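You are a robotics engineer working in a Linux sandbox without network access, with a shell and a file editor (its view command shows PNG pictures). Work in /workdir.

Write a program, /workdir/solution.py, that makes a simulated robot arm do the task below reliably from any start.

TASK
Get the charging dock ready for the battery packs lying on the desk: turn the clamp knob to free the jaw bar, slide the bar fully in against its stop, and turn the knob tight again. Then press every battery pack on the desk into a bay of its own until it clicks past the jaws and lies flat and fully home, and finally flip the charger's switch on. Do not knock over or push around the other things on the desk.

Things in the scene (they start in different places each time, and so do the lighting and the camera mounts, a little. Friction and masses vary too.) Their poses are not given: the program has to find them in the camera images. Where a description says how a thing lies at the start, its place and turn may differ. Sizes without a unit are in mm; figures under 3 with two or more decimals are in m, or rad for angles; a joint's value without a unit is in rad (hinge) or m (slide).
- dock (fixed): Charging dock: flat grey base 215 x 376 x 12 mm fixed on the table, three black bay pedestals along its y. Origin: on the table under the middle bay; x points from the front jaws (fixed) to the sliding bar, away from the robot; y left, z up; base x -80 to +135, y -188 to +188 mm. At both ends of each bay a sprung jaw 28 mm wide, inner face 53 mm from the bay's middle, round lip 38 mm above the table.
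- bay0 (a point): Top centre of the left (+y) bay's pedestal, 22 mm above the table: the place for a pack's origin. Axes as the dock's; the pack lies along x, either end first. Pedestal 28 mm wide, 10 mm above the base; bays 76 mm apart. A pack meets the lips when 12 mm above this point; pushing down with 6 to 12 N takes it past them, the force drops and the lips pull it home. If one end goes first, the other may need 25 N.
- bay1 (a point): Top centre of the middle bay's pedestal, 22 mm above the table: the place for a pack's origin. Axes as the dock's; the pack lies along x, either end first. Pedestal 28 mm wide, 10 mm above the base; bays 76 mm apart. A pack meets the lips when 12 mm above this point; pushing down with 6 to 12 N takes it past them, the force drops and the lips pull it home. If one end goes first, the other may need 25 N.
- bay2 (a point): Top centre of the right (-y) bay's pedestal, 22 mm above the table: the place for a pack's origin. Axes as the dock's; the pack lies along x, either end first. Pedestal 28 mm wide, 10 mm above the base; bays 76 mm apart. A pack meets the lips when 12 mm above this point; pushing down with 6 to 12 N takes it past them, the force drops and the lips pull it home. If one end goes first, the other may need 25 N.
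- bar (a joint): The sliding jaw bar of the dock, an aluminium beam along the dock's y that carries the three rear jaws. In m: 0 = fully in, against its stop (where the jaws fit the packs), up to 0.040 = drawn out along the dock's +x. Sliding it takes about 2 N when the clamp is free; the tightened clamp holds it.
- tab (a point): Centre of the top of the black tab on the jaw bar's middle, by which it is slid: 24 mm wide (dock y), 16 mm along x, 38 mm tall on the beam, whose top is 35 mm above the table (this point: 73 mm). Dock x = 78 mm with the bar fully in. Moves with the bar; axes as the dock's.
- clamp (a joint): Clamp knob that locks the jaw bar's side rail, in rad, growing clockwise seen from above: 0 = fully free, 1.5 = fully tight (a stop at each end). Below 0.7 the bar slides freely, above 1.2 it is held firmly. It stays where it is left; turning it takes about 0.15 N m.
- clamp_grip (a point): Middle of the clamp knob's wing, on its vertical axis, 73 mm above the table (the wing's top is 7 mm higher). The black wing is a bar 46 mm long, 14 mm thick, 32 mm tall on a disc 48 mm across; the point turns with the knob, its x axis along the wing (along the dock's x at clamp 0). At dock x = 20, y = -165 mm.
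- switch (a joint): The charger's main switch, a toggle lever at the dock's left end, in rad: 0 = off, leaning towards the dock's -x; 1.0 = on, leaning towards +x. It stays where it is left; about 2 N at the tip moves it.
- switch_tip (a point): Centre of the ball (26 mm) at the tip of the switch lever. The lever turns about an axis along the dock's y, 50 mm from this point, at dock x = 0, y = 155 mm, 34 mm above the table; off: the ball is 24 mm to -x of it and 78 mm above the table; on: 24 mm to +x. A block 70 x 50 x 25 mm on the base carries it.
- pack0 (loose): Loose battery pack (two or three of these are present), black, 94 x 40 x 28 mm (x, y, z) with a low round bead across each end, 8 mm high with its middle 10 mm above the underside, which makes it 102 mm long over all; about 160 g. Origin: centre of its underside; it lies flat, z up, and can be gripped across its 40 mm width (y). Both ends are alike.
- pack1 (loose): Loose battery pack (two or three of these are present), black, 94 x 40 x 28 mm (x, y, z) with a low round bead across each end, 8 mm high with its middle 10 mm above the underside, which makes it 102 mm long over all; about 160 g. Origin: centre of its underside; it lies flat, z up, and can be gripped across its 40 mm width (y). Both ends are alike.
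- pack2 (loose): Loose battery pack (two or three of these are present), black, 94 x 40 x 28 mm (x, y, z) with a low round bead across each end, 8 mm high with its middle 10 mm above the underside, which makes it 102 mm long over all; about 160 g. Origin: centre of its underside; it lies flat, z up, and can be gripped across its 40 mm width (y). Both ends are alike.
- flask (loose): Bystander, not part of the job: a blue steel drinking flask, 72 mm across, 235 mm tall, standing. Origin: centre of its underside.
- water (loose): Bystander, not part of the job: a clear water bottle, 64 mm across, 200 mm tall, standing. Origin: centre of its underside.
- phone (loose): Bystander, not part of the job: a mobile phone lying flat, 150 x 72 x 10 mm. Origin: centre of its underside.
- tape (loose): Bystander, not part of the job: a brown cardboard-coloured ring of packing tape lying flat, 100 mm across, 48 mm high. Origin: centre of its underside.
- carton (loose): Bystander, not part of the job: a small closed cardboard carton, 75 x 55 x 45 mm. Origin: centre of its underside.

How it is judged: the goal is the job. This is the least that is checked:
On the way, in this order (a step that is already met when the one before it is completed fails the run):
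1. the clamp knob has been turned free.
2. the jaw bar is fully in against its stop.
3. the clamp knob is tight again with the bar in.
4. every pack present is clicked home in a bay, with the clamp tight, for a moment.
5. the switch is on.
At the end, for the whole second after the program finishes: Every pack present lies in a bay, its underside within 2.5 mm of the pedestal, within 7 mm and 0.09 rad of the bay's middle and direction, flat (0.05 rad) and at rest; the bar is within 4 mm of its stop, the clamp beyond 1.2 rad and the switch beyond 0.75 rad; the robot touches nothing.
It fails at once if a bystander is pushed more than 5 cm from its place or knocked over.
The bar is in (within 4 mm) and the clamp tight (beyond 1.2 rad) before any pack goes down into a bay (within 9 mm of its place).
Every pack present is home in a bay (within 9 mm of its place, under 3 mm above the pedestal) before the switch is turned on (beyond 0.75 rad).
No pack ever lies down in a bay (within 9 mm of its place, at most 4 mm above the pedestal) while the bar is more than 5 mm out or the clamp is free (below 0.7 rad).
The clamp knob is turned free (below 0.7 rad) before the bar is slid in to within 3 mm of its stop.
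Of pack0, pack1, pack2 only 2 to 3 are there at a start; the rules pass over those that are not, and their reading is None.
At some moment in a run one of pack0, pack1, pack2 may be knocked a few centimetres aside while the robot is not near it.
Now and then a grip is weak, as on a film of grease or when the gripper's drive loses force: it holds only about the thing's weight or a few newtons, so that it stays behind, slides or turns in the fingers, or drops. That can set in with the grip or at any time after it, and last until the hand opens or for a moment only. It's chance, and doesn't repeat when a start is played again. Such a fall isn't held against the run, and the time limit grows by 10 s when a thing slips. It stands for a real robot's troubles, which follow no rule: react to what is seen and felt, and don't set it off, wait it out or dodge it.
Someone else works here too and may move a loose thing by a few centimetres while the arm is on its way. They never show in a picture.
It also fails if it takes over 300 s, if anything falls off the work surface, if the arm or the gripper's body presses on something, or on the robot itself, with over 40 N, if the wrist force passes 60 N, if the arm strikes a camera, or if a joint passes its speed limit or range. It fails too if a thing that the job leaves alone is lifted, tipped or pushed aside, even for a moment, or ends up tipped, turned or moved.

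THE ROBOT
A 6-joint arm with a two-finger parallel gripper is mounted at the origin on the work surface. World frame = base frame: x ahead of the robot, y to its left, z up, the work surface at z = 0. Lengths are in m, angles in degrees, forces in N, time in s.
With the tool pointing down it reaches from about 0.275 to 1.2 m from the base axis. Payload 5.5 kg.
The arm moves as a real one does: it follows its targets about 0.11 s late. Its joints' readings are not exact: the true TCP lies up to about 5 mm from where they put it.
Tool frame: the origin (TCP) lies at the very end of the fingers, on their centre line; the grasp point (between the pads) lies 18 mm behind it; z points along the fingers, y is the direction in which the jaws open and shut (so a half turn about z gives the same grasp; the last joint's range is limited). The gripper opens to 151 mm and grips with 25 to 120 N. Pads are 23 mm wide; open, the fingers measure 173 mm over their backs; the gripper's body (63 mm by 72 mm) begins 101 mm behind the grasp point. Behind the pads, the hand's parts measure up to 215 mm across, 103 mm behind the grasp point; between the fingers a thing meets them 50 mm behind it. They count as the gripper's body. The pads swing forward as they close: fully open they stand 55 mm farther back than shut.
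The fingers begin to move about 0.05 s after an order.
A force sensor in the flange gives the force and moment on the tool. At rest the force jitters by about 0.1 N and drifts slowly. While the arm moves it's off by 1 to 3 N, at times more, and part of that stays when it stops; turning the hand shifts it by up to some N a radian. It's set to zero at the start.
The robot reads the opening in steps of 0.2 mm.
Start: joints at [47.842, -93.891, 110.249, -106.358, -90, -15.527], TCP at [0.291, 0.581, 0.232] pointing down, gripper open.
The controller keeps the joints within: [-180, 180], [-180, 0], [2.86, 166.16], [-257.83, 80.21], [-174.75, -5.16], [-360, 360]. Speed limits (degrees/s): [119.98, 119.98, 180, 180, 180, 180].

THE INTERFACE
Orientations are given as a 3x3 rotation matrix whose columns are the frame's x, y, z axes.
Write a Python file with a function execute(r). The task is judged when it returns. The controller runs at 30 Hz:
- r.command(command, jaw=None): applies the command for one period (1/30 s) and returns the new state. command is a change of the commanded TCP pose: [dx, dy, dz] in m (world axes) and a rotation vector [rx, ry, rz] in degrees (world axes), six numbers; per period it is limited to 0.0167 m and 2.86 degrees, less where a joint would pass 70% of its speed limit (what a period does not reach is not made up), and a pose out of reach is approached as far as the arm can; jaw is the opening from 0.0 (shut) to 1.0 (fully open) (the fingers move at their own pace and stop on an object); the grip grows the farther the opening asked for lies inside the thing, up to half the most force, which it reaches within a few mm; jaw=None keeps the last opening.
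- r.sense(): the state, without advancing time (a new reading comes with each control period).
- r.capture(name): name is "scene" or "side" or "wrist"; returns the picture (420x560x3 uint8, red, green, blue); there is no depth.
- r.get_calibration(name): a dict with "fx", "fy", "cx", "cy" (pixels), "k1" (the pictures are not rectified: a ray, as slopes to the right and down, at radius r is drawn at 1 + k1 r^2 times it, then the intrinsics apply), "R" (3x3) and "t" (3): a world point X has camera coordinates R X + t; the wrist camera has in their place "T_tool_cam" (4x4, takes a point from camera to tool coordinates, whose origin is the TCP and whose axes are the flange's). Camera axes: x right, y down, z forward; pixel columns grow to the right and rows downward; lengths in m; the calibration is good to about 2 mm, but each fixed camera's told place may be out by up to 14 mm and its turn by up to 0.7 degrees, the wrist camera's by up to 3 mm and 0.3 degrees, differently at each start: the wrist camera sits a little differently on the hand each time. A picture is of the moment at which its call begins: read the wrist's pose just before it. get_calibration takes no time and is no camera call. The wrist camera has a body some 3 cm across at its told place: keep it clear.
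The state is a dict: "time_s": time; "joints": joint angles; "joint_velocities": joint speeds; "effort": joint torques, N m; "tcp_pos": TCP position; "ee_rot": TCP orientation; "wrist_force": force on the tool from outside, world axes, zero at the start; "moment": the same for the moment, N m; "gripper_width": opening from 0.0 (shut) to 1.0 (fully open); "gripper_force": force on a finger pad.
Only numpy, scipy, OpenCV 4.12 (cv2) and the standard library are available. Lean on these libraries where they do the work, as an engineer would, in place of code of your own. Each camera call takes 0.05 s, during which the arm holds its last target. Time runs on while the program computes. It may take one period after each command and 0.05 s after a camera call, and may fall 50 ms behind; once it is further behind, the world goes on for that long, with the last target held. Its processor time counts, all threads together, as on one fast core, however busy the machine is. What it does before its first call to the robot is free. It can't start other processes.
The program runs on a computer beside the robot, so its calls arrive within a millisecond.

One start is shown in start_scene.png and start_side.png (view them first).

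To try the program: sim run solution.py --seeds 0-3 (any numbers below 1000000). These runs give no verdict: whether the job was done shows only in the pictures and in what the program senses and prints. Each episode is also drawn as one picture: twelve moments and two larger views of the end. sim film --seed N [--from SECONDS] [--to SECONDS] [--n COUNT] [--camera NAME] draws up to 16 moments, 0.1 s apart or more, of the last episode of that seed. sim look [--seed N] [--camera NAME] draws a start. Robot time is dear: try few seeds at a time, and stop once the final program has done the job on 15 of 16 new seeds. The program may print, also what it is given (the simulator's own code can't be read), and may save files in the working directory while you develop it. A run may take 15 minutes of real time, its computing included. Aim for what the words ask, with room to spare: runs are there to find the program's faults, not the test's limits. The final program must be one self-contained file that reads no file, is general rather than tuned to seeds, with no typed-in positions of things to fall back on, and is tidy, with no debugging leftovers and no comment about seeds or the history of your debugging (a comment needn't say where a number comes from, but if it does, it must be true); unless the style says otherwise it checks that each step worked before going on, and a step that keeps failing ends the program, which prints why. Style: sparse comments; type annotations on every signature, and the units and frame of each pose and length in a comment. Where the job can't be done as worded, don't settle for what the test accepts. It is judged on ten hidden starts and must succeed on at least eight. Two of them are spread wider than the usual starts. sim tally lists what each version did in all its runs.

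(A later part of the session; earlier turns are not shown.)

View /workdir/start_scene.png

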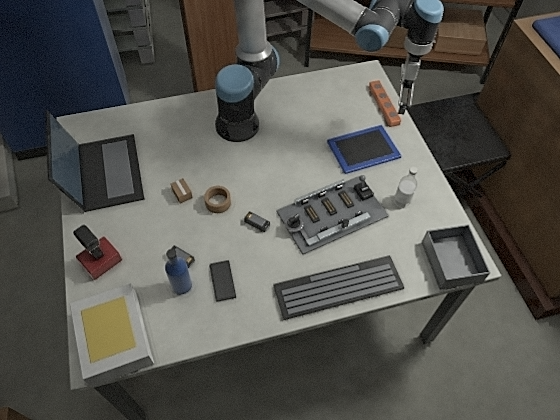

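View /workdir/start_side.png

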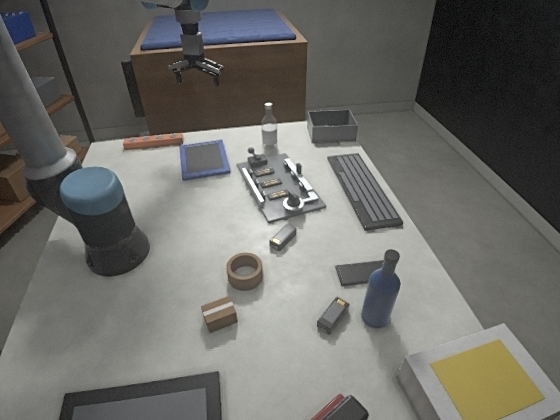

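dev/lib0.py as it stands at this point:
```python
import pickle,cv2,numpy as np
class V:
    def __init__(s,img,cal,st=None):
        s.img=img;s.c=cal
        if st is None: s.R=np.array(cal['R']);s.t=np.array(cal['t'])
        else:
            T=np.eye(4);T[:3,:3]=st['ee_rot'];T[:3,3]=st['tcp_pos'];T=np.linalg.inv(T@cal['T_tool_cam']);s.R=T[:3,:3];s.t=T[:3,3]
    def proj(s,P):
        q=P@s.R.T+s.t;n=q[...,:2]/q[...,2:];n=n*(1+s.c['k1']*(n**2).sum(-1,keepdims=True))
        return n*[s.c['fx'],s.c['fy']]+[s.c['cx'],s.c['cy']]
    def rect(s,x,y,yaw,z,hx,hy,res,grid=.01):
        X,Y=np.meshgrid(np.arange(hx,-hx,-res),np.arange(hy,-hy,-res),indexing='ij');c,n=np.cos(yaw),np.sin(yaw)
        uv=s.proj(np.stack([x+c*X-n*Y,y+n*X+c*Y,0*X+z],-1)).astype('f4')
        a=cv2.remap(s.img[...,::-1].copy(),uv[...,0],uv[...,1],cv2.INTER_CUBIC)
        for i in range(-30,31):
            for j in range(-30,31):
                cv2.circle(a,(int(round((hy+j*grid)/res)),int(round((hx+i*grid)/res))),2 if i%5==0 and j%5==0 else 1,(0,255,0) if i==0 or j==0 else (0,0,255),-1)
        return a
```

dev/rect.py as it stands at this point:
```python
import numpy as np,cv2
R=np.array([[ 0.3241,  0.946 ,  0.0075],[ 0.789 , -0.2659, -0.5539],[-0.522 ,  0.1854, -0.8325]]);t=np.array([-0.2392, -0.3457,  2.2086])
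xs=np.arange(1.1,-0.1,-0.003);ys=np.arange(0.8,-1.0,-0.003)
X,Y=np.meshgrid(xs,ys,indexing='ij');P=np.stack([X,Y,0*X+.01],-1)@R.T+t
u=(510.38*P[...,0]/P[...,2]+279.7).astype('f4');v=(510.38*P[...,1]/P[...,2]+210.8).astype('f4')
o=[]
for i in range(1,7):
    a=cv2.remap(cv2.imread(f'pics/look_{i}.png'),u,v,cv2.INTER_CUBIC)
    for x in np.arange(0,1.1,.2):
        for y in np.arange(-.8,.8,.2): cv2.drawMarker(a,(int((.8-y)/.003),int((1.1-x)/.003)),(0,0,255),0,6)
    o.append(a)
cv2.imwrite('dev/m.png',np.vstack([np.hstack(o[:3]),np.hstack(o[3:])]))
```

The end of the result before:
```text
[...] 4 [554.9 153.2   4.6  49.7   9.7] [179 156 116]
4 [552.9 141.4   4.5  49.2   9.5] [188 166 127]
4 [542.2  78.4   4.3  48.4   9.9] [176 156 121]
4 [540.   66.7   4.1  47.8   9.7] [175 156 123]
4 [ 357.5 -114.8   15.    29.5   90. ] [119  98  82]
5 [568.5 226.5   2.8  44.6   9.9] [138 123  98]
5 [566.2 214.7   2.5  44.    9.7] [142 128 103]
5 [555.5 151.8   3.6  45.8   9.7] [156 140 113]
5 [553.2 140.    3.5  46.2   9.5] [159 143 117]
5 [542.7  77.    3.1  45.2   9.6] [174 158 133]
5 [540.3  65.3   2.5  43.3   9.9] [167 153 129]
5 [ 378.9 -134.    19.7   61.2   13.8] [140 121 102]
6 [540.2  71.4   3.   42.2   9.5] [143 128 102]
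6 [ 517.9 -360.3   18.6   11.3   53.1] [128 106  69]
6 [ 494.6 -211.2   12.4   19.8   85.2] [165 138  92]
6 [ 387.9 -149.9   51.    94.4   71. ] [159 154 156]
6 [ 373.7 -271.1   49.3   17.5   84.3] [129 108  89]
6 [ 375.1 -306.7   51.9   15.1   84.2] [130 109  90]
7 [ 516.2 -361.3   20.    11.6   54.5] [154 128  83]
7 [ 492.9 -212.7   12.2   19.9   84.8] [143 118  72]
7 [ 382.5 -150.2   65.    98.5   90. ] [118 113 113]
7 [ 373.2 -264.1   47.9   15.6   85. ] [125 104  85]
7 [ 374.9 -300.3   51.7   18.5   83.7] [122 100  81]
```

```bash
cd /workdir; python3 - <<'E'
import sys;sys.path.insert(0,'dev')
from lib0 import *
D=pickle.load(open('data/s_385043.pkl','rb'))
vs=[V(i,D['cal']['wrist'],s) for s,i in D['w']]
d=(.554,.1465,np.radians(-9.6))
a=[vs[6].rect(.525,-.2085,np.radians(5),.028,.07,.05,.00025),vs[7].rect(.524,-.210,np.radians(5),.028,.07,.05,.00025),vs[7].rect(.498,-.336,np.radians(-54),.028,.07,.05,.00025)]
c,s=np.cos(d[2]),np.sin(d[2])
a.append(vs[6].rect(d[0]+c*.02+s*.165,d[1]+s*.02-c*.165,d[2],.08,.07,.05,.00025))
b=[vs[4].rect(d[0]+c*.05,d[1]+s*.05,d[2],z,.13,.1,.0005) for z in (.038,.073)]+[vs[5].rect(d[0]+c*.05,d[1]+s*.05,d[2],z,.13,.1,.0005) for z in (.038,.073)]
cv2.imwrite('dev/m.png',np.vstack([np.hstack(a),np.hstack(b)]))
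E
```

View /workdir/dev/m.png

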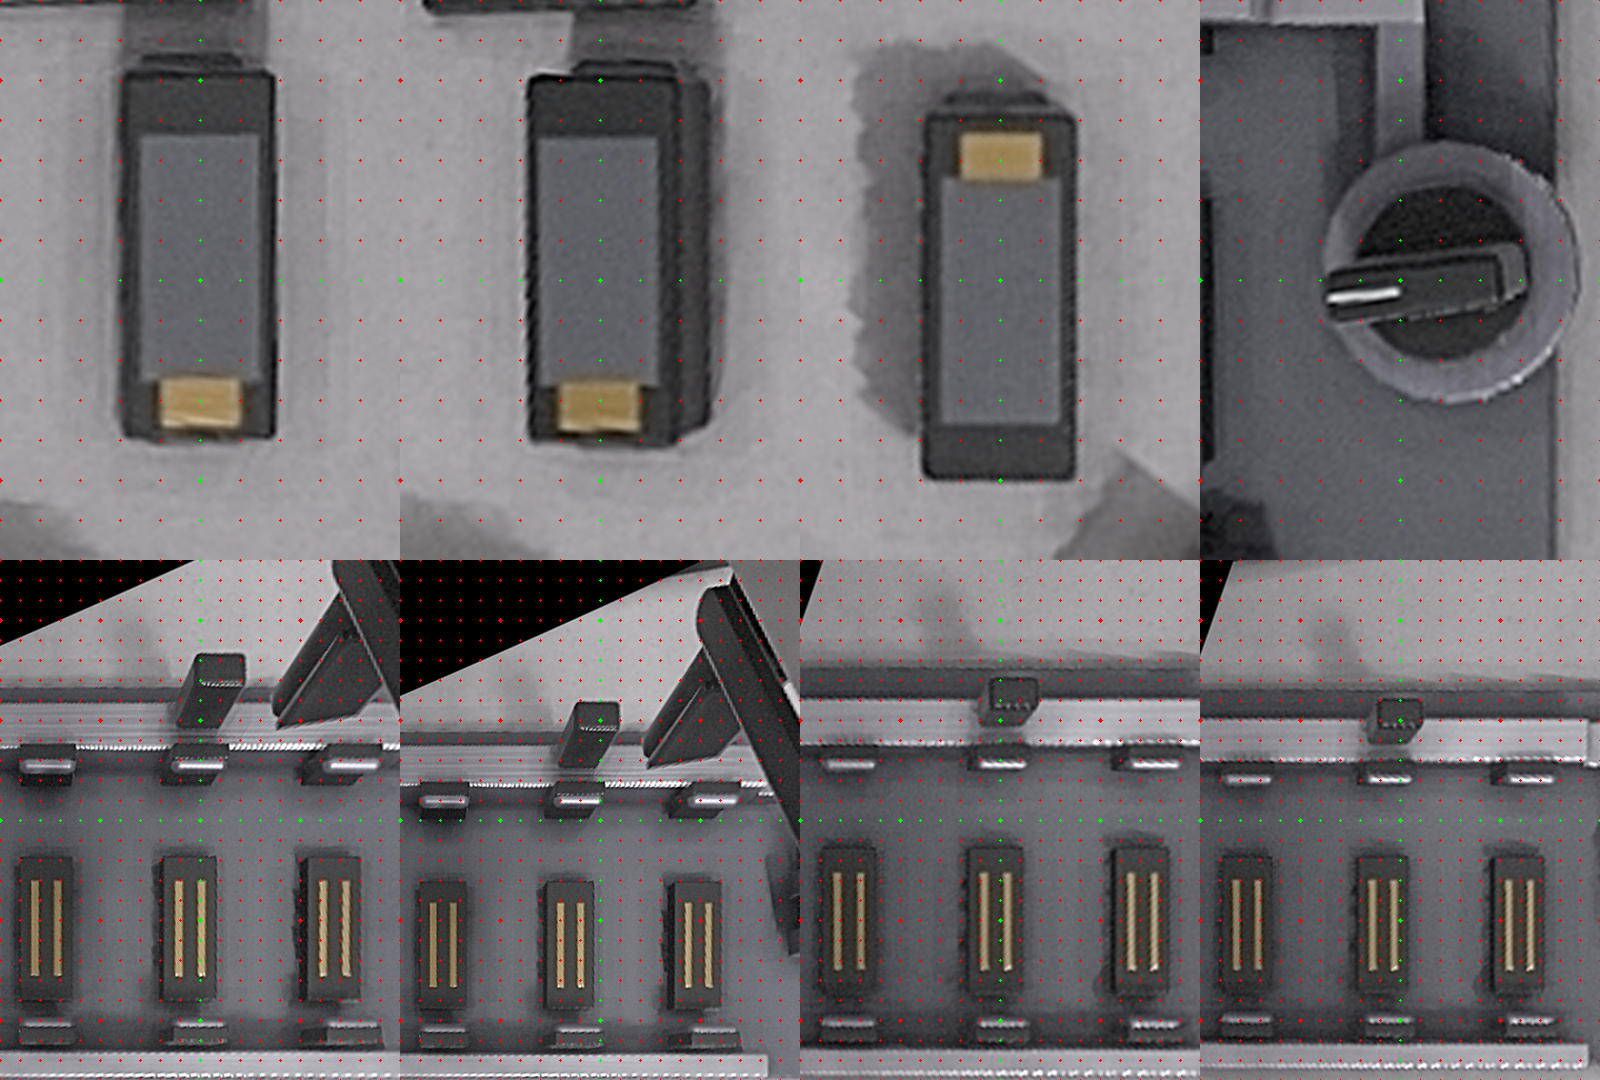

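```bash
cd /workdir; cat > dev/p1.py <<'E'
"""Set up the charging dock, press every battery pack into a bay and switch the charger on.

Units: m, rad, N, s. A pose is a 4x4 matrix from a thing's own frame to the world (base) frame,
unless its comment names another frame.
"""
from __future__ import annotations

from dataclasses import dataclass
from itertools import product
from typing import Any, Callable, Sequence

import cv2
import numpy as np
from scipy import ndimage
from scipy.optimize import least_squares
from scipy.spatial.transform import Rotation
from scipy.special import ndtr

Array = np.ndarray
Rect = tuple[float, float, float, float]  # x0, x1, y0, y1 in m, in its owner's frame
Block = tuple[float, float, float, float, float]  # a Rect and its top's z

RATE = 30.0  # Hz
FULL_OPENING = 0.151  # m, along tool y
LINK = 0.080  # m, radius of the pads' swing in the tool's y-z plane
PAD_HALF = 0.0115  # m, along tool x
TRAVEL_Z = 0.30  # m, world z of the TCP that clears the bottles
TRIES = 4

# Dock frame, m.
BAY_Y = (0.076, 0.0, -0.076)
BAY_Z = 0.022
KNOB_X, KNOB_Y, KNOB_TOP = 0.020, -0.165, 0.080
TAB_BACK_X, BAR_TRAVEL = 0.086, 0.040
SWITCH_Y, BALL_THROW, BALL_RADIUS = 0.155, 0.024, 0.013
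DOCK_BASE: Rect = (-0.080, 0.135, -0.188, 0.188)
SWITCH_BLOCK: Rect = (-0.035, 0.035, 0.130, 0.180)
PEDESTALS: list[Rect] = [(-0.036, 0.036, y - 0.014, y + 0.014) for y in BAY_Y]
STRIPS: list[Rect] = [(-0.025, 0.025, y + d - 0.002, y + d + 0.002) for y in BAY_Y for d in (-0.006, 0.006)]
DOCK_BLOCKS: list[Block] = [
    (*DOCK_BASE, 0.012), (*SWITCH_BLOCK, 0.037), (-0.037, 0.014, 0.142, 0.168, 0.091),
    (-0.080, -0.066, -0.105, 0.105, 0.036), (0.066, 0.090, -0.155, 0.105, 0.035),
    (0.070, 0.086, -0.012, 0.012, 0.073), (-0.014, 0.054, -0.199, -0.131, 0.046),
    (0.012, 0.028, -0.188, -0.142, KNOB_TOP), *[(*p, BAY_Z) for p in PEDESTALS],
    *[(x - 0.006, x + 0.006, y - 0.014, y + 0.014, 0.042) for y in BAY_Y for x in (-0.055, 0.055)]]

# Pack frame, m; +x is taken to be the end with the gold patch.
PACK_LENGTH, PACK_WIDTH, PACK_HEIGHT = 0.102, 0.040, 0.028
PACK_TOP: Rect = (-0.047, 0.047, -0.020, 0.020)
PACK_LABEL: Rect = (-0.031, 0.031, -0.015, 0.015)
PACK_GOLD: Rect = (0.031, 0.043, -0.010, 0.010)


class Setback(Exception):
    """A try went wrong and may be repeated."""


class Failure(Exception):
    """A step keeps going wrong."""


# ---------------------------------------------------------------- geometry

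def pose(x: float = 0.0, y: float = 0.0, z: float = 0.0,
         yaw: float = 0.0, pitch: float = 0.0, roll: float = 0.0) -> Array:
    # A shift (m) and a turn (rad) in the frame that the result is applied to.
    out = np.eye(4)
    out[:3, :3] = Rotation.from_euler("ZYX", [yaw, pitch, roll]).as_matrix()
    out[:3, 3] = x, y, z
    return out


def tool_down(x: float, y: float, z: float, yaw: float = 0.0) -> Array:
    # TCP pose with the fingers along -z of the frame that x, y, z (m) and yaw (rad) are in.
    return pose(x, y, z, yaw, 0.0, np.pi)


def at_height(frame: Array, z: float) -> Array:
    # The same world pose at world height z, m.
    return pose(z=z - frame[2, 3]) @ frame


def apply(frame: Array, points: Array) -> Array:
    # Points (m) from the frame to its parent.
    return points @ frame[:3, :3].T + frame[:3, 3]


def relative(frame: Array, other: Array) -> Array:
    # The pose of `other` in `frame`; both are given in the same parent frame, m.
    return np.linalg.solve(frame, other)


def yaw_of(frame: Array) -> float:
    # Heading of the x axis in the parent frame, rad.
    return float(np.arctan2(frame[1, 0], frame[0, 0]))


def tilt_of(frame: Array) -> float:
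    # Angle between the z axis' line and the parent frame's vertical, rad.
    return float(np.arccos(min(1.0, abs(frame[2, 2]))))


def apart(a: Array, b: Array) -> float:
    # Horizontal distance between two world poses, m.
    return float(np.linalg.norm(a[:2, 3] - b[:2, 3]))


def grown(rect: Rect, margin: float) -> Rect:
    # margin: m, in the rect's frame.
    return rect[0] - margin, rect[1] + margin, rect[2] - margin, rect[3] + margin


def grid(rect: Rect, z: float, step: float) -> Array:
    # Points [x index, y index, xyz] centred on the rect; m, in the rect's frame.
    axes = []
    for low, high in (rect[:2], rect[2:]):
        count = int((high - low) / step + 1e-6)
        axes.append((low + high) / 2 + step * (np.arange(count + 1) - count / 2))
    x, y = np.meshgrid(*axes, indexing="ij")
    return np.stack([x, y, np.full_like(x, z)], axis=-1)


def cover(points: Array, rects: Sequence[Rect], blur: float) -> Array:
    # How far (0 to 1) each point lies in the blurred rects; m, in the rects' frame.
    x, y = points[..., 0], points[..., 1]
    return sum((ndtr((x - x0) / blur) - ndtr((x - x1) / blur)) * (ndtr((y - y0) / blur) - ndtr((y - y1) / blur))
               for x0, x1, y0, y1 in rects)


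def block_points(blocks: Sequence[Block]) -> Array:
    # Points that fill the blocks; m, in the blocks' frame.
    return np.vstack([grid(b[:4], z, 0.004).reshape(-1, 3) for b in blocks for z in np.arange(b[4], 0.005, -0.01)])


# ---------------------------------------------------------------- vision

@dataclass
class View:
    image: Array  # float red, green, blue
    grey: Array
    lens: dict[str, Any]
    camera: Array  # camera pose, world, m
    clear: Array  # 1 where the open hand does not hide the scene

    def pixels(self, points: Array) -> Array:
        # points: world, m.
        local = (points - self.camera[:3, 3]) @ self.camera[:3, :3]
        slopes = np.clip(local[..., :2] / np.maximum(local[..., 2:], 1e-3), -1.2, 1.2)
        slopes = slopes * (1 + self.lens["k1"] * (slopes ** 2).sum(-1, keepdims=True))
        return slopes * [self.lens["fx"], self.lens["fy"]] + [self.lens["cx"], self.lens["cy"]]

    def sample(self, points: Array) -> Array:
        # Brightness at points given in the world frame, m.
        uv = self.pixels(points)
        return ndimage.map_coordinates(self.grey, [uv[..., 1], uv[..., 0]], np.float64, order=1, mode="nearest")

    def warp(self, points: Array, *layers: Array) -> list[Array]:
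        # The image layers as they appear on a grid of points; world, m.
        uv = self.pixels(points).astype(np.float32)
        return [cv2.remap(layer, uv, None, cv2.INTER_LINEAR) for layer in layers]

    def sees(self, points: Array) -> bool:
        # points: world, m.
        return bool(self.warp(points[None], self.clear)[0].min() > 0.5)


def standardised(values: Array) -> Array:
    centred = values - values.mean(-1, keepdims=True)
    return centred / (np.linalg.norm(centred, axis=-1, keepdims=True) + 1e-6)


class Marking:
    """Light patches on a flat dark face, whose pose can be fitted to pictures."""

    def __init__(self, faces: Sequence[Rect], z: float, patches: Sequence[tuple[Rect, float]], step: float) -> None:
        # Lengths: m, in the frame of the thing that bears the marking. A patch comes with its usual brightness.
        self.points = np.vstack([grid(face, z, step).reshape(-1, 3) for face in faces])
        layers = [cover(self.points, [rect], 0.6 * step) for rect, _ in patches]
        self.usual = standardised(sum(layer * level for layer, (_, level) in zip(layers, patches)))
        shading = [cover(self.points, [grown(face, step)], 1e-6) for face in faces] + list(self.points.T[:2])
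        self.basis = np.linalg.qr(np.column_stack(shading + layers))[0]
        self.first_patch = len(shading)

    def score(self, view: View, frame: Array) -> float:
        # Correlation with the picture if the thing is at this pose; world, m.
        return float(standardised(view.sample(apply(frame, self.points))) @ self.usual)

    def misfit(self, view: View, frame: Array) -> Array:
        # What no lighting of the patches explains if the thing is at this pose; world, m.
        seen = view.sample(apply(frame, self.points))
        weights = seen @ self.basis
        return (seen - self.basis @ weights) / (np.linalg.norm(weights[self.first_patch:]) + 1e-6)

    def fit(self, views: Sequence[View], guess: Array, free: Sequence[str]) -> tuple[Array, float]:
        # Refines the named arguments of pose() about the guess; returns the pose (world, m) and its score.
        scale = np.array([0.001 if len(name) == 1 else 0.02 for name in free])

        def moved(values: Array) -> Array:
            return guess @ pose(**dict(zip(free, values * scale)))

        best = moved(solve(lambda v: np.concatenate([self.misfit(view, moved(v)) for view in views]), len(free)))
        return best, float(np.mean([self.score(view, best) for view in views]))


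def solve(misfit: Callable[[Array], Array], count: int) -> Array:
    # Least squares from zero, with difference steps wide enough to ride over pixel noise.
    def slopes(values: Array) -> Array:
        return np.column_stack([(misfit(values + d) - misfit(values - d)) / 0.4 for d in 0.2 * np.eye(count)])

    return least_squares(misfit, np.zeros(count), slopes, ftol=1e-4, xtol=1e-3, max_nfev=25).x


DOCK_MARKING = Marking([(-0.031, 0.031, y - 0.012, y + 0.012) for y in BAY_Y], BAY_Z + 0.0005,
                       [(strip, 1.0) for strip in STRIPS], 0.001)
PACK_MARKING = Marking([grown(PACK_TOP, -0.002)], PACK_HEIGHT + 0.0005, [(PACK_LABEL, 0.45), (PACK_GOLD, 1.0)], 0.001)
PACK_SKETCH = Marking([grown(PACK_TOP, -0.002)], PACK_HEIGHT + 0.0005, [(PACK_LABEL, 0.45), (PACK_GOLD, 1.0)], 0.003)
KNOB_MARKING = Marking([(-0.021, 0.021, -0.005, 0.005)], 0.0, [((-0.020, -0.002, -0.0015, 0.0015), 1.0)], 0.001)


def features(image: Array) -> Array:
    # Brightness and yellowness, as logarithms so that the lighting drops out.
    log = np.log(image + 20.0)
    return np.dstack([log[..., 1], 1.5 * (log[..., :2].mean(-1) - log[..., 2])]).astype(np.float32)


def paint(points: Array, layers: Sequence[tuple[Sequence[Rect], tuple[int, int, int]]], blur: float) -> Array:
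    # Draws coloured rects over the desk's colour; m, in the rects' frame.
    image = np.full(points.shape, 150.0)
    for rects, colour in layers:
        image += cover(points, rects, blur)[..., None] * (np.array(colour) - image)
    return image


class Stencil:
    """A thing's look from above at every heading, for a search of the desk."""

    def __init__(self, layers: Sequence[tuple[Sequence[Rect], tuple[int, int, int]]], outline: Rect,
                 step: float, yaws: Array) -> None:
        # Lengths: m, in the thing's frame; yaws: rad, world.
        self.step, self.yaws, self.kernels = step, yaws, []
        half = step * np.ceil(np.hypot(np.abs(outline[:2]).max(), np.abs(outline[2:]).max()) / step)
        for yaw in yaws:
            points = apply(pose(yaw=-yaw), grid((-half, half, -half, half), 0.0, step))
            mask = cover(points, [outline], step / 4).astype(np.float32)
            mask /= mask.sum()
            look = features(paint(points, layers, step / 2))
            look -= np.tensordot(mask, look)
            self.kernels.append((mask, look * mask[..., None] / np.sqrt(np.tensordot(mask, look ** 2).sum())))

    def search(self, view: View, area: Rect, z: float, least: float) -> list[tuple[float, Array]]:
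        # Matches on the plane at height z within the area, best first, as (score, pose); world, m.
        points = grid(area, z, self.step)
        seen, clear = view.warp(points, features(view.image), view.clear)
        rows, columns = np.nonzero(clear > 0.99)
        if not len(rows):
            return []
        crop = np.s_[rows.min():rows.max() + 1, columns.min():columns.max() + 1]
        points, clear, channels = points[crop], clear[crop], cv2.split(seen[crop])
        energy = sum(c * c for c in channels)
        scores = []
        for mask, look in self.kernels:
            spread = cv2.filter2D(energy, -1, mask) - sum(cv2.filter2D(c, -1, mask) ** 2 for c in channels)
            match = sum(cv2.filter2D(c, -1, k) for c, k in zip(channels, cv2.split(look)))
            scores.append(match / np.sqrt(np.maximum(spread, 0.0) + 0.002))
        best = np.max(scores, axis=0) * (ndimage.minimum_filter(clear, 15, mode="constant") > 0.99)
        peaks = np.argwhere((best > least) & (best == ndimage.maximum_filter(best, 21)))
        found = [(float(best[i, j]), pose(*points[i, j], self.yaws[np.argmax([s[i, j] for s in scores])]))
                 for i, j in peaks]
        return sorted(found, key=lambda match: -match[0])


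BLACK, GREY, GOLD = (48, 48, 48), (92, 94, 98), (165, 140, 90)
DOCK_STENCIL = Stencil([([DOCK_BASE], GREY), ([*PEDESTALS, SWITCH_BLOCK], BLACK), (STRIPS, GOLD)],
                       grown(DOCK_BASE, 0.015), 0.005, np.radians(np.arange(-90, 91, 3)))
BAYS_STENCIL = Stencil([([DOCK_BASE], GREY), (PEDESTALS, BLACK), (STRIPS, GOLD)],
                       (-0.04, 0.04, -0.1, 0.1), 0.002, np.radians(np.arange(-90, 91, 2)))
PACK_STENCIL = Stencil([([grown(PACK_TOP, 0.005)], BLACK), ([PACK_LABEL], GREY), ([PACK_GOLD], GOLD)],
                       grown(PACK_TOP, -0.001), 0.002, np.radians(np.arange(0, 360, 6)))
E
cat > dev/t1.py <<'E'
import sys,time,pickle;sys.path.insert(0,'dev')
t=time.time()
from p1 import *
cv2.setNumThreads(1)
print(time.time()-t)
D=pickle.load(open('data/s_385043.pkl','rb'))
def mk(img,cal,st=None):
    T=np.eye(4);clear=np.ones((420,560),'f4')
    if st is None: T[:3,:3]=cal['R'];T[:3,3]=cal['t'];T=np.linalg.inv(T)
    else: T[:3,:3]=st['ee_rot'];T[:3,3]=st['tcp_pos'];T=T@cal['T_tool_cam'];clear[248:]=0;clear[248:300,165:440]=1
    im=img.astype('f4');return View(im,cv2.GaussianBlur(cv2.cvtColor(im,cv2.COLOR_RGB2GRAY),(0,0),.6),cal,T,clear)
f=lambda T:np.round([*T[:3,3]*1000,np.degrees(yaw_of(T)),np.degrees(tilt_of(T))],1).tolist()
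A=(0.1,1.0,-.8,.8)
for i in range(1,9):
    v=mk(cv2.imread(f'pics/look_{i}.png')[...,::-1],D['cal']['scene']);t=time.time()
    print([(round(s,2),f(T)) for s,T in DOCK_STENCIL.search(v,A,.015,.3)[:3]],time.time()-t)
    print('   ',[(round(s,2),f(T)[:2]) for s,T in PACK_STENCIL.search(v,A,.028,.3)[:5]],time.time()-t)
vs=[mk(i,D['cal']['wrist'],s) for s,i in D['w']]
for v in vs:
    t=time.time()
    for s,T in BAYS_STENCIL.search(v,A,.022,.4)[:2]:
        T2,s2=DOCK_MARKING.fit([v],at_height(T,0),('x','y','z','yaw'));print('dock',round(s,2),f(T),f(T2),round(s2,2),time.time()-t)
    for s,T in PACK_STENCIL.search(v,A,.028,.4)[:4]:
        T2,s2=PACK_MARKING.fit([v],at_height(T,0),('x','y','yaw'));print('  pack',round(s,2),f(T),f(T2),round(s2,2),time.time()-t)
E
OPENBLAS_NUM_THREADS=1 python3 dev/t1.py
```

```text
2.7089998722076416
[(0.48, [500.0, 115.0, 15.0, -12.0, 0.0]), (0.43, [485.0, 35.0, 15.0, -9.0, 0.0]), (0.42, [210.0, 450.0, 15.0, 6.0, 0.0])] 0.9404497146606445
    [(0.8, [418.0, -478.0]), (0.75, [584.0, -226.0]), (0.67, [480.0, -352.0]), (0.65, [652.0, 130.0]), (0.64, [900.0, 734.0])] 5.591293573379517
[(0.42, [180.0, -130.0, 15.0, -90.0, 0.0]), (0.38, [775.0, 225.0, 15.0, 0.0, 0.0]), (0.37, [965.0, -475.0, 15.0, -6.0, 0.0])] 1.4913480281829834
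    [(0.74, [596.0, -234.0]), (0.73, [448.0, -510.0]), (0.72, [420.0, -358.0]), (0.68, [892.0, 742.0]), (0.66, [602.0, 114.0])] 7.207037925720215
[(0.54, [400.0, 205.0, 15.0, -9.0, 0.0]), (0.44, [965.0, 55.0, 15.0, 0.0, 0.0]), (0.44, [720.0, -765.0, 15.0, -90.0, 0.0])] 1.1362643241882324
    [(0.79, [596.0, -118.0]), (0.77, [468.0, -144.0]), (0.72, [346.0, -302.0]), (0.65, [882.0, 766.0]), (0.6, [494.0, 62.0])] 7.376815319061279
[(0.55, [540.0, 185.0, 15.0, 0.0, 0.0]), (0.45, [195.0, 465.0, 15.0, 3.0, 0.0]), (0.44, [715.0, -765.0, 15.0, -90.0, 0.0])] 1.1312382221221924
    [(0.72, [422.0, -298.0]), (0.68, [412.0, -44.0]), (0.65, [886.0, 756.0]), (0.62, [638.0, 148.0]), (0.59, [896.0, -700.0])] 6.303106307983398
[(0.51, [535.0, 150.0, 15.0, -9.0, 0.0]), (0.48, [230.0, 425.0, 15.0, 6.0, 0.0]), (0.4, [875.0, 585.0, 15.0, 84.0, 0.0])] 1.0966212749481201
    [(0.78, [510.0, -204.0]), (0.75, [476.0, -326.0]), (0.67, [908.0, 722.0]), (0.66, [618.0, 98.0]), (0.64, [914.0, -728.0])] 8.139347314834595
[(0.46, [455.0, 245.0, 15.0, -6.0, 0.0]), (0.45, [205.0, 450.0, 15.0, 6.0, 0.0]), (0.44, [965.0, -275.0, 15.0, 0.0, 0.0])] 1.6075561046600342
    [(0.76, [622.0, -142.0]), (0.74, [424.0, -344.0]), (0.74, [464.0, -48.0]), (0.66, [898.0, 734.0]), (0.63, [590.0, 108.0])] 7.691685438156128
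[(0.47, [135.0, -235.0, 15.0, 90.0, 0.0]), (0.44, [215.0, 435.0, 15.0, 6.0, 0.0]), (0.38, [775.0, 220.0, 15.0, 0.0, 0.0])] 1.1909205913543701
    [(0.75, [506.0, -264.0]), (0.7, [360.0, -212.0]), (0.68, [506.0, 52.0]), (0.64, [510.0, 138.0]), (0.64, [892.0, 734.0])] 7.297420978546143
[(0.5, [525.0, 130.0, 15.0, -6.0, 0.0]), (0.46, [750.0, -765.0, 15.0, -87.0, 0.0]), (0.41, [135.0, 530.0, 15.0, 90.0, 0.0])] 1.4400486946105957
    [(0.8, [470.0, -360.0]), (0.75, [424.0, -232.0]), (0.62, [630.0, 166.0]), (0.62, [620.0, -10.0]), (0.61, [622.0, 76.0])] 8.392799377441406
  pack 0.53 [174.0, 708.0, 28.0, -90.0, 0.0] [174.2, 707.1, 0.0, -90.0, 0.0] 0.41 5.236630201339722
  pack 0.51 [206.0, 774.0, 28.0, 174.0, 0.0] [202.9, 775.0, 0.0, 175.4, 0.0] 0.59 5.300677537918091
  pack 0.5 [582.0, 260.0, 28.0, 168.0, 0.0] [587.2, 259.5, 0.0, 169.7, 0.0] 0.36 5.402824878692627
  pack 0.5 [132.0, 712.0, 28.0, -108.0, 0.0] [140.3, 718.6, 0.0, -123.8, 0.0] 0.31 5.520759105682373
dock 0.75 [554.0, 146.0, 22.0, -10.0, 0.0] [553.8, 145.8, -1.6, -9.7, 0.0] 0.96 3.264530897140503
dock 0.49 [570.0, 220.0, 22.0, -10.0, 0.0] [566.7, 220.7, -2.4, -9.7, 0.0] 0.58 3.375572443008423
  pack 0.56 [534.0, 110.0, 28.0, -12.0, 0.0] [533.5, 109.3, 0.0, -9.7, 0.0] 0.66 5.130251169204712
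  pack 0.55 [544.0, 182.0, 28.0, -12.0, 0.0] [543.6, 181.1, 0.0, -11.0, 0.0] 0.65 5.173900365829468
  pack 0.55 [644.0, 84.0, 28.0, -96.0, 0.0] [644.5, 85.1, 0.0, -97.5, 0.0] 0.68 5.233142852783203
  pack 0.54 [562.0, -152.0, 28.0, -174.0, 0.0] [562.8, -152.2, 0.0, -175.2, 0.0] 0.62 5.266772270202637
dock 0.72 [556.0, 146.0, 22.0, -10.0, 0.0] [553.7, 146.4, -1.6, -9.7, 0.0] 0.94 1.9610226154327393
dock 0.46 [564.0, 222.0, 22.0, -10.0, 0.0] [566.3, 221.3, -1.8, -9.6, 0.0] 0.56 2.094804048538208
  pack 0.57 [544.0, 186.0, 28.0, -18.0, 0.0] [544.3, 182.1, 0.0, -12.1, 0.0] 0.66 3.4801270961761475
  pack 0.57 [536.0, 116.0, 28.0, -6.0, 0.0] [536.5, 115.8, 0.0, -9.3, 0.0] 0.67 3.539309024810791
  pack 0.51 [594.0, 52.0, 28.0, 72.0, 0.0] [593.8, 50.7, 0.0, 71.1, 0.0] 0.6 3.601017713546753
  pack 0.5 [628.0, -18.0, 28.0, 90.0, 0.0] [625.7, -29.8, 0.0, 82.8, 0.0] 0.23 3.6702609062194824
dock 0.72 [556.0, 146.0, 22.0, -10.0, 0.0] [553.7, 146.4, -1.6, -9.7, 0.0] 0.94 1.6305677890777588
dock 0.46 [566.0, 222.0, 22.0, -10.0, 0.0] [566.4, 221.3, -1.7, -9.6, 0.0] 0.56 1.7005434036254883
  pack 0.58 [544.0, 186.0, 28.0, -18.0, 0.0] [546.3, 181.6, 0.0, -12.2, 0.0] 0.65 3.1662473678588867
  pack 0.56 [536.0, 116.0, 28.0, -6.0, 0.0] [536.8, 115.5, 0.0, -9.8, 0.0] 0.67 3.238121509552002
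  pack 0.5 [594.0, 50.0, 28.0, 72.0, 0.0] [593.7, 50.2, 0.0, 71.6, 0.0] 0.6 3.2881622314453125
  pack 0.5 [628.0, -18.0, 28.0, 90.0, 0.0] [625.7, -29.7, 0.0, 82.7, 0.0] 0.23 3.4280827045440674
dock 0.66 [552.0, 148.0, 22.0, -10.0, 0.0] [553.9, 146.9, -1.1, -9.6, 0.0] 0.94 1.7709126472473145
dock 0.51 [544.0, 72.0, 22.0, -8.0, 0.0] [541.0, 72.0, -1.1, -9.9, 0.0] 0.71 1.8732764720916748
  pack 0.59 [544.0, 188.0, 28.0, -18.0, 0.0] [544.1, 185.6, 0.0, -13.3, 0.0] 0.69 2.6362416744232178
  pack 0.56 [532.0, 120.0, 28.0, -6.0, 0.0] [531.6, 118.6, 0.0, -7.6, 0.0] 0.64 2.6794633865356445
  pack 0.55 [602.0, 178.0, 28.0, 174.0, 0.0] [603.4, 177.3, 0.0, 170.4, 0.0] 0.66 2.7437591552734375
  pack 0.54 [664.0, 170.0, 28.0, 78.0, 0.0] [663.6, 170.9, 0.0, 80.3, 0.0] 0.65 2.7703170776367188
dock 0.71 [554.0, 146.0, 22.0, -10.0, 0.0] [554.1, 145.7, -1.2, -9.6, 0.0] 0.95 2.835434913635254
dock 0.45 [538.0, 72.0, 22.0, -12.0, 0.0] [541.2, 70.8, -1.4, -9.8, 0.0] 0.65 2.977271318435669
  pack 0.58 [648.0, 82.0, 28.0, -102.0, 0.0] [648.6, 82.9, 0.0, -100.5, 0.0] 0.67 5.461348295211792
  pack 0.56 [546.0, 186.0, 28.0, -18.0, 0.0] [546.0, 185.4, 0.0, -10.7, 0.0] 0.66 5.55204701423645
  pack 0.56 [662.0, 164.0, 28.0, 84.0, 0.0] [663.1, 169.7, 0.0, 81.0, 0.0] 0.65 5.618149042129517
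  pack 0.55 [534.0, 118.0, 28.0, -6.0, 0.0] [534.3, 118.6, 0.0, -5.5, 0.0] 0.65 5.669444799423218
dock 0.48 [538.0, 68.0, 22.0, -10.0, 0.0] [538.4, 70.0, -4.5, -9.9, 0.0] 0.6 2.7723491191864014
  pack 0.9 [532.0, -208.0, 28.0, -174.0, 0.0] [531.1, -207.9, 0.0, -174.8, 0.0] 0.98 4.107597589492798
  pack 0.86 [496.0, -330.0, 28.0, -54.0, 0.0] [496.7, -330.2, 0.0, -54.6, 0.0] 0.92 4.127613067626953
  pack 0.56 [544.0, 172.0, 28.0, -12.0, 0.0] [543.8, 172.9, 0.0, -12.7, 0.0] 0.66 4.153194189071655
  pack 0.55 [532.0, 100.0, 28.0, -12.0, 0.0] [531.5, 101.7, 0.0, -13.0, 0.0] 0.65 4.194746017456055
  pack 0.88 [530.0, -210.0, 28.0, -174.0, 0.0] [529.4, -209.9, 0.0, -175.0, 0.0] 0.94 3.619438409805298
  pack 0.88 [496.0, -332.0, 28.0, -54.0, 0.0] [495.2, -332.0, 0.0, -54.2, 0.0] 0.94 3.640740156173706
  pack 0.53 [456.0, -206.0, 28.0, -12.0, 0.0] [451.6, -211.3, 0.0, -20.0, 0.0] 0.21 3.722269058227539
  pack 0.5 [636.0, -684.0, 28.0, 90.0, 0.0] [631.8, -675.1, 0.0, 83.3, 0.0] -0.45 3.7898459434509277
```

```bash
cd /workdir; python3 - <<'E'
s=open('dev/p1.py').read()
s=s[:s.index('def features(')]
s+='''def gold_map(view: View, area: Rect, z: float, size: float) -> tuple[Array, Array, Array]:
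    # Grid points on the plane at z, how much yellower than its surroundings each is, and the
    # peaks' indices, best first. size is the spots' radius. World, m.
    points = grid(area, z, size / 2)
    log = np.log(view.image + 20.0)
    yellow = log[..., 1] - log[..., 2] - np.maximum(0.0, log[..., 0] - log[..., 1] - 0.2)
    yellow, clear = view.warp(points, np.maximum(yellow, np.median(yellow) - 0.05), view.clear)
    near, far = (cv2.GaussianBlur(yellow * clear, (0, 0), s) / (cv2.GaussianBlur(clear, (0, 0), s) + 1e-3)
                 for s in (1.5, 4.0))
    spots = (near - far) * clear
    peaks = np.argwhere((spots > 0.015) & (spots == cv2.dilate(spots, np.ones((9, 9)))))
    return points, spots, peaks[np.argsort(-spots[tuple(peaks.T)])][:40]


def spot_dock(view: View) -> list[tuple[float, Array]]:
    # Rows of three gold spots a bay apart, best first, as (strength, rough dock pose); world, m.
    size = 0.010
    points, spots, peaks = gold_map(view, REACH, BAY_Z, size)
    yaws = np.radians(np.arange(-90, 91, 2))
    across = np.stack([-np.sin(yaws), np.cos(yaws)])[..., None] * np.arange(-3, 4) * BAY_Y[0] / size
    found = []
    for peak in peaks:
        row = ndimage.map_coordinates(spots, peak[:, None, None] + across, order=1)
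        strength = row[:, 1::2].min(1) + 0.2 * row[:, 1::4].mean(1) - row[:, ::2].max(1)
        x, y, _ = points[tuple(peak)]
        found.append((float(strength.max()), pose(x, y, 0.0, yaws[strength.argmax()])))
    return sorted(found, key=lambda match: -match[0])


def spot_packs(view: View, area: Rect, z: float = 0.0) -> list[tuple[float, Array]]:
    # Pack-like things with their underside at z, best first, as (score, rough pose); world, m.
    points, _, peaks = gold_map(view, area, z + PACK_HEIGHT, 0.006)
    turns = np.array([pose(yaw=yaw) @ pose(x=-GOLD_X, z=-PACK_HEIGHT) for yaw in np.radians(np.arange(0, 360, 5))])
    found = [PACK_SKETCH.best([view], pose(*points[tuple(peak)]) @ turns) for peak in peaks]
    return sorted(((score, frame) for frame, score in found), key=lambda match: -match[0])
'''
s=s.replace('''    def score(self, view: View, frame: Array) -> float:
        # Correlation with the picture if the thing is at this pose; world, m.
        return float(standardised(view.sample(apply(frame, self.points))) @ self.usual)
''','''    def best(self, views: Sequence[View], frames: Sequence[Array]) -> tuple[Array, float]:
        # The pose (world, m) that correlates best with the pictures, and that correlation.
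        stack = np.asarray(frames)
        points = self.points @ stack[:, :3, :3].transpose(0, 2, 1) + stack[:, None, :3, 3]
        scores = np.mean([standardised(view.sample(points)) @ self.usual for view in views], axis=0)
        return stack[scores.argmax()], float(scores.max())
''').replace('''        best = moved(solve(lambda v: np.concatenate([self.misfit(view, moved(v)) for view in views]), len(free)))
        return best, float(np.mean([self.score(view, best) for view in views]))
''','''        values = solve(lambda v: np.concatenate([self.misfit(view, moved(v)) for view in views]), len(free))
        return self.best(views, [moved(values)])
''').replace("TRIES = 4\n","TRIES = 4\nREACH: Rect = (0.1, 1.0, -0.8, 0.8)  # m, world: the part of the desk that is searched\n").replace("PACK_GOLD: Rect = (0.031, 0.043, -0.010, 0.010)","GOLD_X = 0.037\nPACK_GOLD: Rect = (GOLD_X - 0.006, GOLD_X + 0.006, -0.010, 0.010)")
open('dev/p1.py','w').write(s)
s=open('dev/t1.py').read()
s=s[:s.index('for i in range(1,9)')]
open('dev/tl.py','w').write(s.replace('print(time.time()-t)',''))
E
cat > dev/t1.py <<'E'
from tl import *
for i in range(1,10):
    v=mk(cv2.imread(f'pics/look_{i}.png')[...,::-1],D['cal']['scene']) if i<9 else mk(D['side'],D['cal']['side']);t=time.time()
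    print([(round(s,3),f(T)) for s,T in spot_dock(v)[:3]],time.time()-t)
    print('   ',[(round(s,2),f(T)[:2]) for s,T in spot_packs(v,A)[:5]],time.time()-t)
vs=[mk(i,D['cal']['wrist'],s) for s,i in D['w']]
for v in vs:
    t=time.time()
    for s,T in spot_dock(v)[:1]:
        T2,s2=DOCK_MARKING.fit([v],at_height(T,0),('x','y','z','yaw'));print('dock',round(s,2),f(T),f(T2),round(s2,2),time.time()-t)
    for s,T in spot_packs(v,A)[:3]:
        T2,s2=PACK_MARKING.fit([v],at_height(T,0),('x','y','yaw'));print('  pack',round(s,2),f(T),f(T2),round(s2,2),time.time()-t)
E
OPENBLAS_NUM_THREADS=1 python3 dev/t1.py
```

```text
[(0.103, [525.0, 110.0, 0.0, -12.0, 0.0]), (0.025, [515.0, 30.0, 0.0, -8.0, 0.0]), (0.015, [370.0, -125.0, 0.0, -52.0, 0.0])] 0.02692389488220215
    [(0.7, [581.0, -226.5]), (0.55, [476.8, -354.8]), (0.51, [421.8, -482.3]), (0.48, [520.2, 153.2]), (0.44, [513.3, 144.3])] 0.24294734001159668
[(0.062, [505.0, 130.0, 0.0, 14.0, 0.0]), (0.024, [760.0, -555.0, 0.0, -88.0, 0.0]), (0.02, [520.0, 55.0, 0.0, 14.0, 0.0])] 0.024309396743774414
    [(0.56, [490.8, 78.7]), (0.56, [453.7, -508.7]), (0.48, [796.4, -712.9]), (0.46, [690.3, -720.3]), (0.46, [775.6, -715.2])] 0.24166250228881836
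[(0.135, [410.0, 200.0, 0.0, -8.0, 0.0]), (0.021, [760.0, -645.0, 0.0, -86.0, 0.0]), (0.016, [405.0, 125.0, 0.0, 0.0, 0.0])] 0.02039957046508789
    [(0.47, [81.5, 765.5]), (0.46, [781.2, -680.4]), (0.44, [378.3, 162.3]), (0.44, [748.6, -682.2]), (0.43, [736.6, -683.0])] 0.21781158447265625
[(0.109, [555.0, 185.0, 0.0, 0.0, 0.0]), (0.057, [305.0, -175.0, 0.0, 52.0, 0.0]), (0.031, [550.0, 105.0, 0.0, 2.0, 0.0])] 0.02056145668029785
    [(0.4, [787.0, -683.5]), (0.4, [696.4, -689.0]), (0.39, [763.4, -685.9]), (0.38, [660.4, -692.0]), (0.37, [874.5, -656.1])] 0.24279546737670898
[(0.12, [540.0, 150.0, 0.0, -12.0, 0.0]), (0.029, [525.0, 75.0, 0.0, -12.0, 0.0]), (0.021, [375.0, -185.0, 0.0, 10.0, 0.0])] 0.019575119018554688
    [(0.6, [503.0, -205.5]), (0.53, [521.2, 210.8]), (0.5, [565.2, 178.8]), (0.5, [500.7, 97.3]), (0.45, [744.3, -717.3])] 0.2714879512786865
[(0.124, [485.0, 240.0, 0.0, -4.0, 0.0]), (0.032, [475.0, 165.0, 0.0, 0.0, 0.0]), (0.03, [735.0, -545.0, 0.0, -86.0, 0.0])] 0.025137901306152344
    [(0.55, [465.5, 273.5]), (0.52, [459.5, 198.5]), (0.46, [781.2, -704.4]), (0.46, [751.4, -706.9]), (0.45, [651.4, -710.0])] 0.24078702926635742
[(0.078, [425.0, 95.0, 0.0, -4.0, 0.0]), (0.023, [775.0, -670.0, 0.0, -80.0, 0.0]), (0.022, [415.0, 15.0, 0.0, 0.0, 0.0])] 0.016726970672607422
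    [(0.55, [409.8, 120.7]), (0.49, [404.2, 156.8]), (0.49, [355.3, -205.7]), (0.46, [777.6, -706.9]), (0.45, [723.3, -711.3])] 0.20130181312561035
[(0.083, [540.0, 125.0, 0.0, -4.0, 0.0]), (0.043, [355.0, -310.0, 0.0, 76.0, 0.0]), (0.025, [780.0, -650.0, 0.0, -78.0, 0.0])] 0.014590024948120117
    [(0.42, [100.0, 755.5]), (0.4, [735.3, -690.3]), (0.39, [534.5, 234.5]), (0.39, [297.5, -167.5]), (0.39, [534.6, 10.1])] 0.23777246475219727
[(0.054, [545.0, 145.0, 0.0, -10.0, 0.0]), (0.031, [340.0, -185.0, 0.0, -10.0, 0.0]), (0.021, [530.0, 70.0, 0.0, 4.0, 0.0])] 0.01609015464782715
    [(0.67, [524.0, -211.5]), (0.63, [489.8, -331.2]), (0.57, [526.2, 164.8]), (0.56, [735.2, -522.7]), (0.54, [831.7, -533.1])] 0.2267775535583496
dock 0.03 [555.0, 225.0, 0.0, -4.0, 0.0] [561.5, 226.1, 0.9, -10.6, 0.0] 0.52 0.24787688255310059
  pack 0.37 [148.6, 713.0, 0.0, -115.0, 0.0] [140.7, 718.6, 0.0, -124.5, 0.0] 0.32 0.38916921615600586
  pack 0.34 [187.7, 714.3, 0.0, -110.0, 0.0] [205.0, 715.9, 0.0, -119.6, 0.0] 0.28 0.5045511722564697
  pack 0.33 [584.8, 219.8, 0.0, 160.0, 0.0] [582.2, 220.8, 0.0, 160.2, 0.0] 0.35 0.5462446212768555
dock 0.14 [545.0, 150.0, 0.0, -8.0, 0.0] [553.8, 145.8, -1.6, -9.7, 0.0] 0.96 0.17708110809326172
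  pack 0.47 [393.5, -143.5, 0.0, -60.0, 0.0] [390.7, -139.8, 0.0, -55.2, 0.0] 0.44 0.3545567989349365
  pack 0.46 [387.0, -140.0, 0.0, 150.0, 0.0] [390.6, -141.9, 0.0, 145.3, 0.0] 0.44 0.43048787117004395
  pack 0.41 [533.0, -202.5, 0.0, 180.0, 0.0] [533.9, -206.1, 0.0, -174.8, 0.0] 0.58 0.4907534122467041
dock 0.13 [545.0, 150.0, 0.0, -8.0, 0.0] [553.7, 146.4, -1.6, -9.7, 0.0] 0.94 0.23094391822814941
  pack 0.37 [519.8, 124.2, 0.0, 55.0, 0.0] [520.0, 125.9, 0.0, 52.6, 0.0] 0.36 0.42967939376831055
  pack 0.3 [574.6, 43.0, 0.0, 115.0, 0.0] [574.0, 43.5, 0.0, 114.8, 0.0] 0.29 0.5097575187683105
  pack 0.28 [573.8, 254.8, 0.0, -130.0, 0.0] [562.1, 254.2, 0.0, -142.1, 0.0] 0.21 0.6153688430786133
dock 0.13 [545.0, 150.0, 0.0, -8.0, 0.0] [553.7, 146.4, -1.6, -9.7, 0.0] 0.94 0.25037360191345215
  pack 0.43 [462.6, 67.1, 0.0, 80.0, 0.0] [463.2, 66.6, 0.0, 83.2, 0.0] 0.42 0.47737812995910645
  pack 0.38 [519.8, 124.2, 0.0, 55.0, 0.0] [519.7, 125.9, 0.0, 52.3, 0.0] 0.37 0.5673410892486572
  pack 0.32 [531.8, 196.2, 0.0, 55.0, 0.0] [533.2, 198.9, 0.0, 51.4, 0.0] 0.34 0.6930997371673584
dock 0.14 [550.0, 150.0, 0.0, -10.0, 0.0] [553.9, 146.9, -1.1, -9.6, 0.0] 0.94 0.13611173629760742
  pack 0.37 [519.5, 125.5, 0.0, 60.0, 0.0] [520.0, 128.3, 0.0, 56.4, 0.0] 0.35 0.33796191215515137
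  pack 0.36 [577.2, 37.2, 0.0, 125.0, 0.0] [590.4, 32.7, 0.0, 119.7, 0.0] 0.27 0.46723008155822754
  pack 0.33 [544.5, 50.5, 0.0, 120.0, 0.0] [530.5, 55.0, 0.0, 115.0, 0.0] 0.27 0.6045393943786621
dock 0.14 [545.0, 150.0, 0.0, -10.0, 0.0] [554.1, 145.7, -1.2, -9.6, 0.0] 0.95 0.20187020301818848
  pack 0.48 [158.0, 349.0, 0.0, 30.0, 0.0] [153.8, 351.8, 0.0, 12.1, 0.0] 0.39 0.409529447555542
  pack 0.37 [519.8, 124.2, 0.0, 55.0, 0.0] [519.8, 125.8, 0.0, 56.3, 0.0] 0.35 0.5350155830383301
  pack 0.33 [589.4, 259.9, 0.0, -100.0, 0.0] [600.5, 262.4, 0.0, -87.8, 0.0] 0.13 0.6654727458953857
dock 0.1 [550.0, 145.0, 0.0, 2.0, 0.0] [551.2, 145.1, -4.8, -9.6, 0.0] 0.85 0.14717984199523926
  pack 0.89 [529.9, -208.3, 0.0, -175.0, 0.0] [531.1, -207.9, 0.0, -174.8, 0.0] 0.98 0.3324599266052246
  pack 0.71 [498.5, -329.5, 0.0, -60.0, 0.0] [496.7, -330.2, 0.0, -54.6, 0.0] 0.92 0.3757345676422119
  pack 0.44 [394.2, -155.4, 0.0, 95.0, 0.0] [394.6, -156.0, 0.0, 94.5, 0.0] 0.39 0.4427073001861572
dock 0.04 [380.0, -200.0, 0.0, 20.0, 0.0] [382.0, -208.4, 11.6, 21.1, 0.0] -0.13 0.23972058296203613
  pack 0.84 [495.8, -331.2, 0.0, -55.0, 0.0] [495.2, -332.0, 0.0, -54.2, 0.0] 0.94 0.36305713653564453
  pack 0.75 [530.0, -211.5, 0.0, 180.0, 0.0] [529.4, -209.9, 0.0, -175.0, 0.0] 0.94 0.4029867649078369
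  pack 0.37 [378.6, -157.9, 0.0, 10.0, 0.0] [382.3, -160.5, 0.0, 3.1, 0.0] 0.28 0.47114992141723633
```

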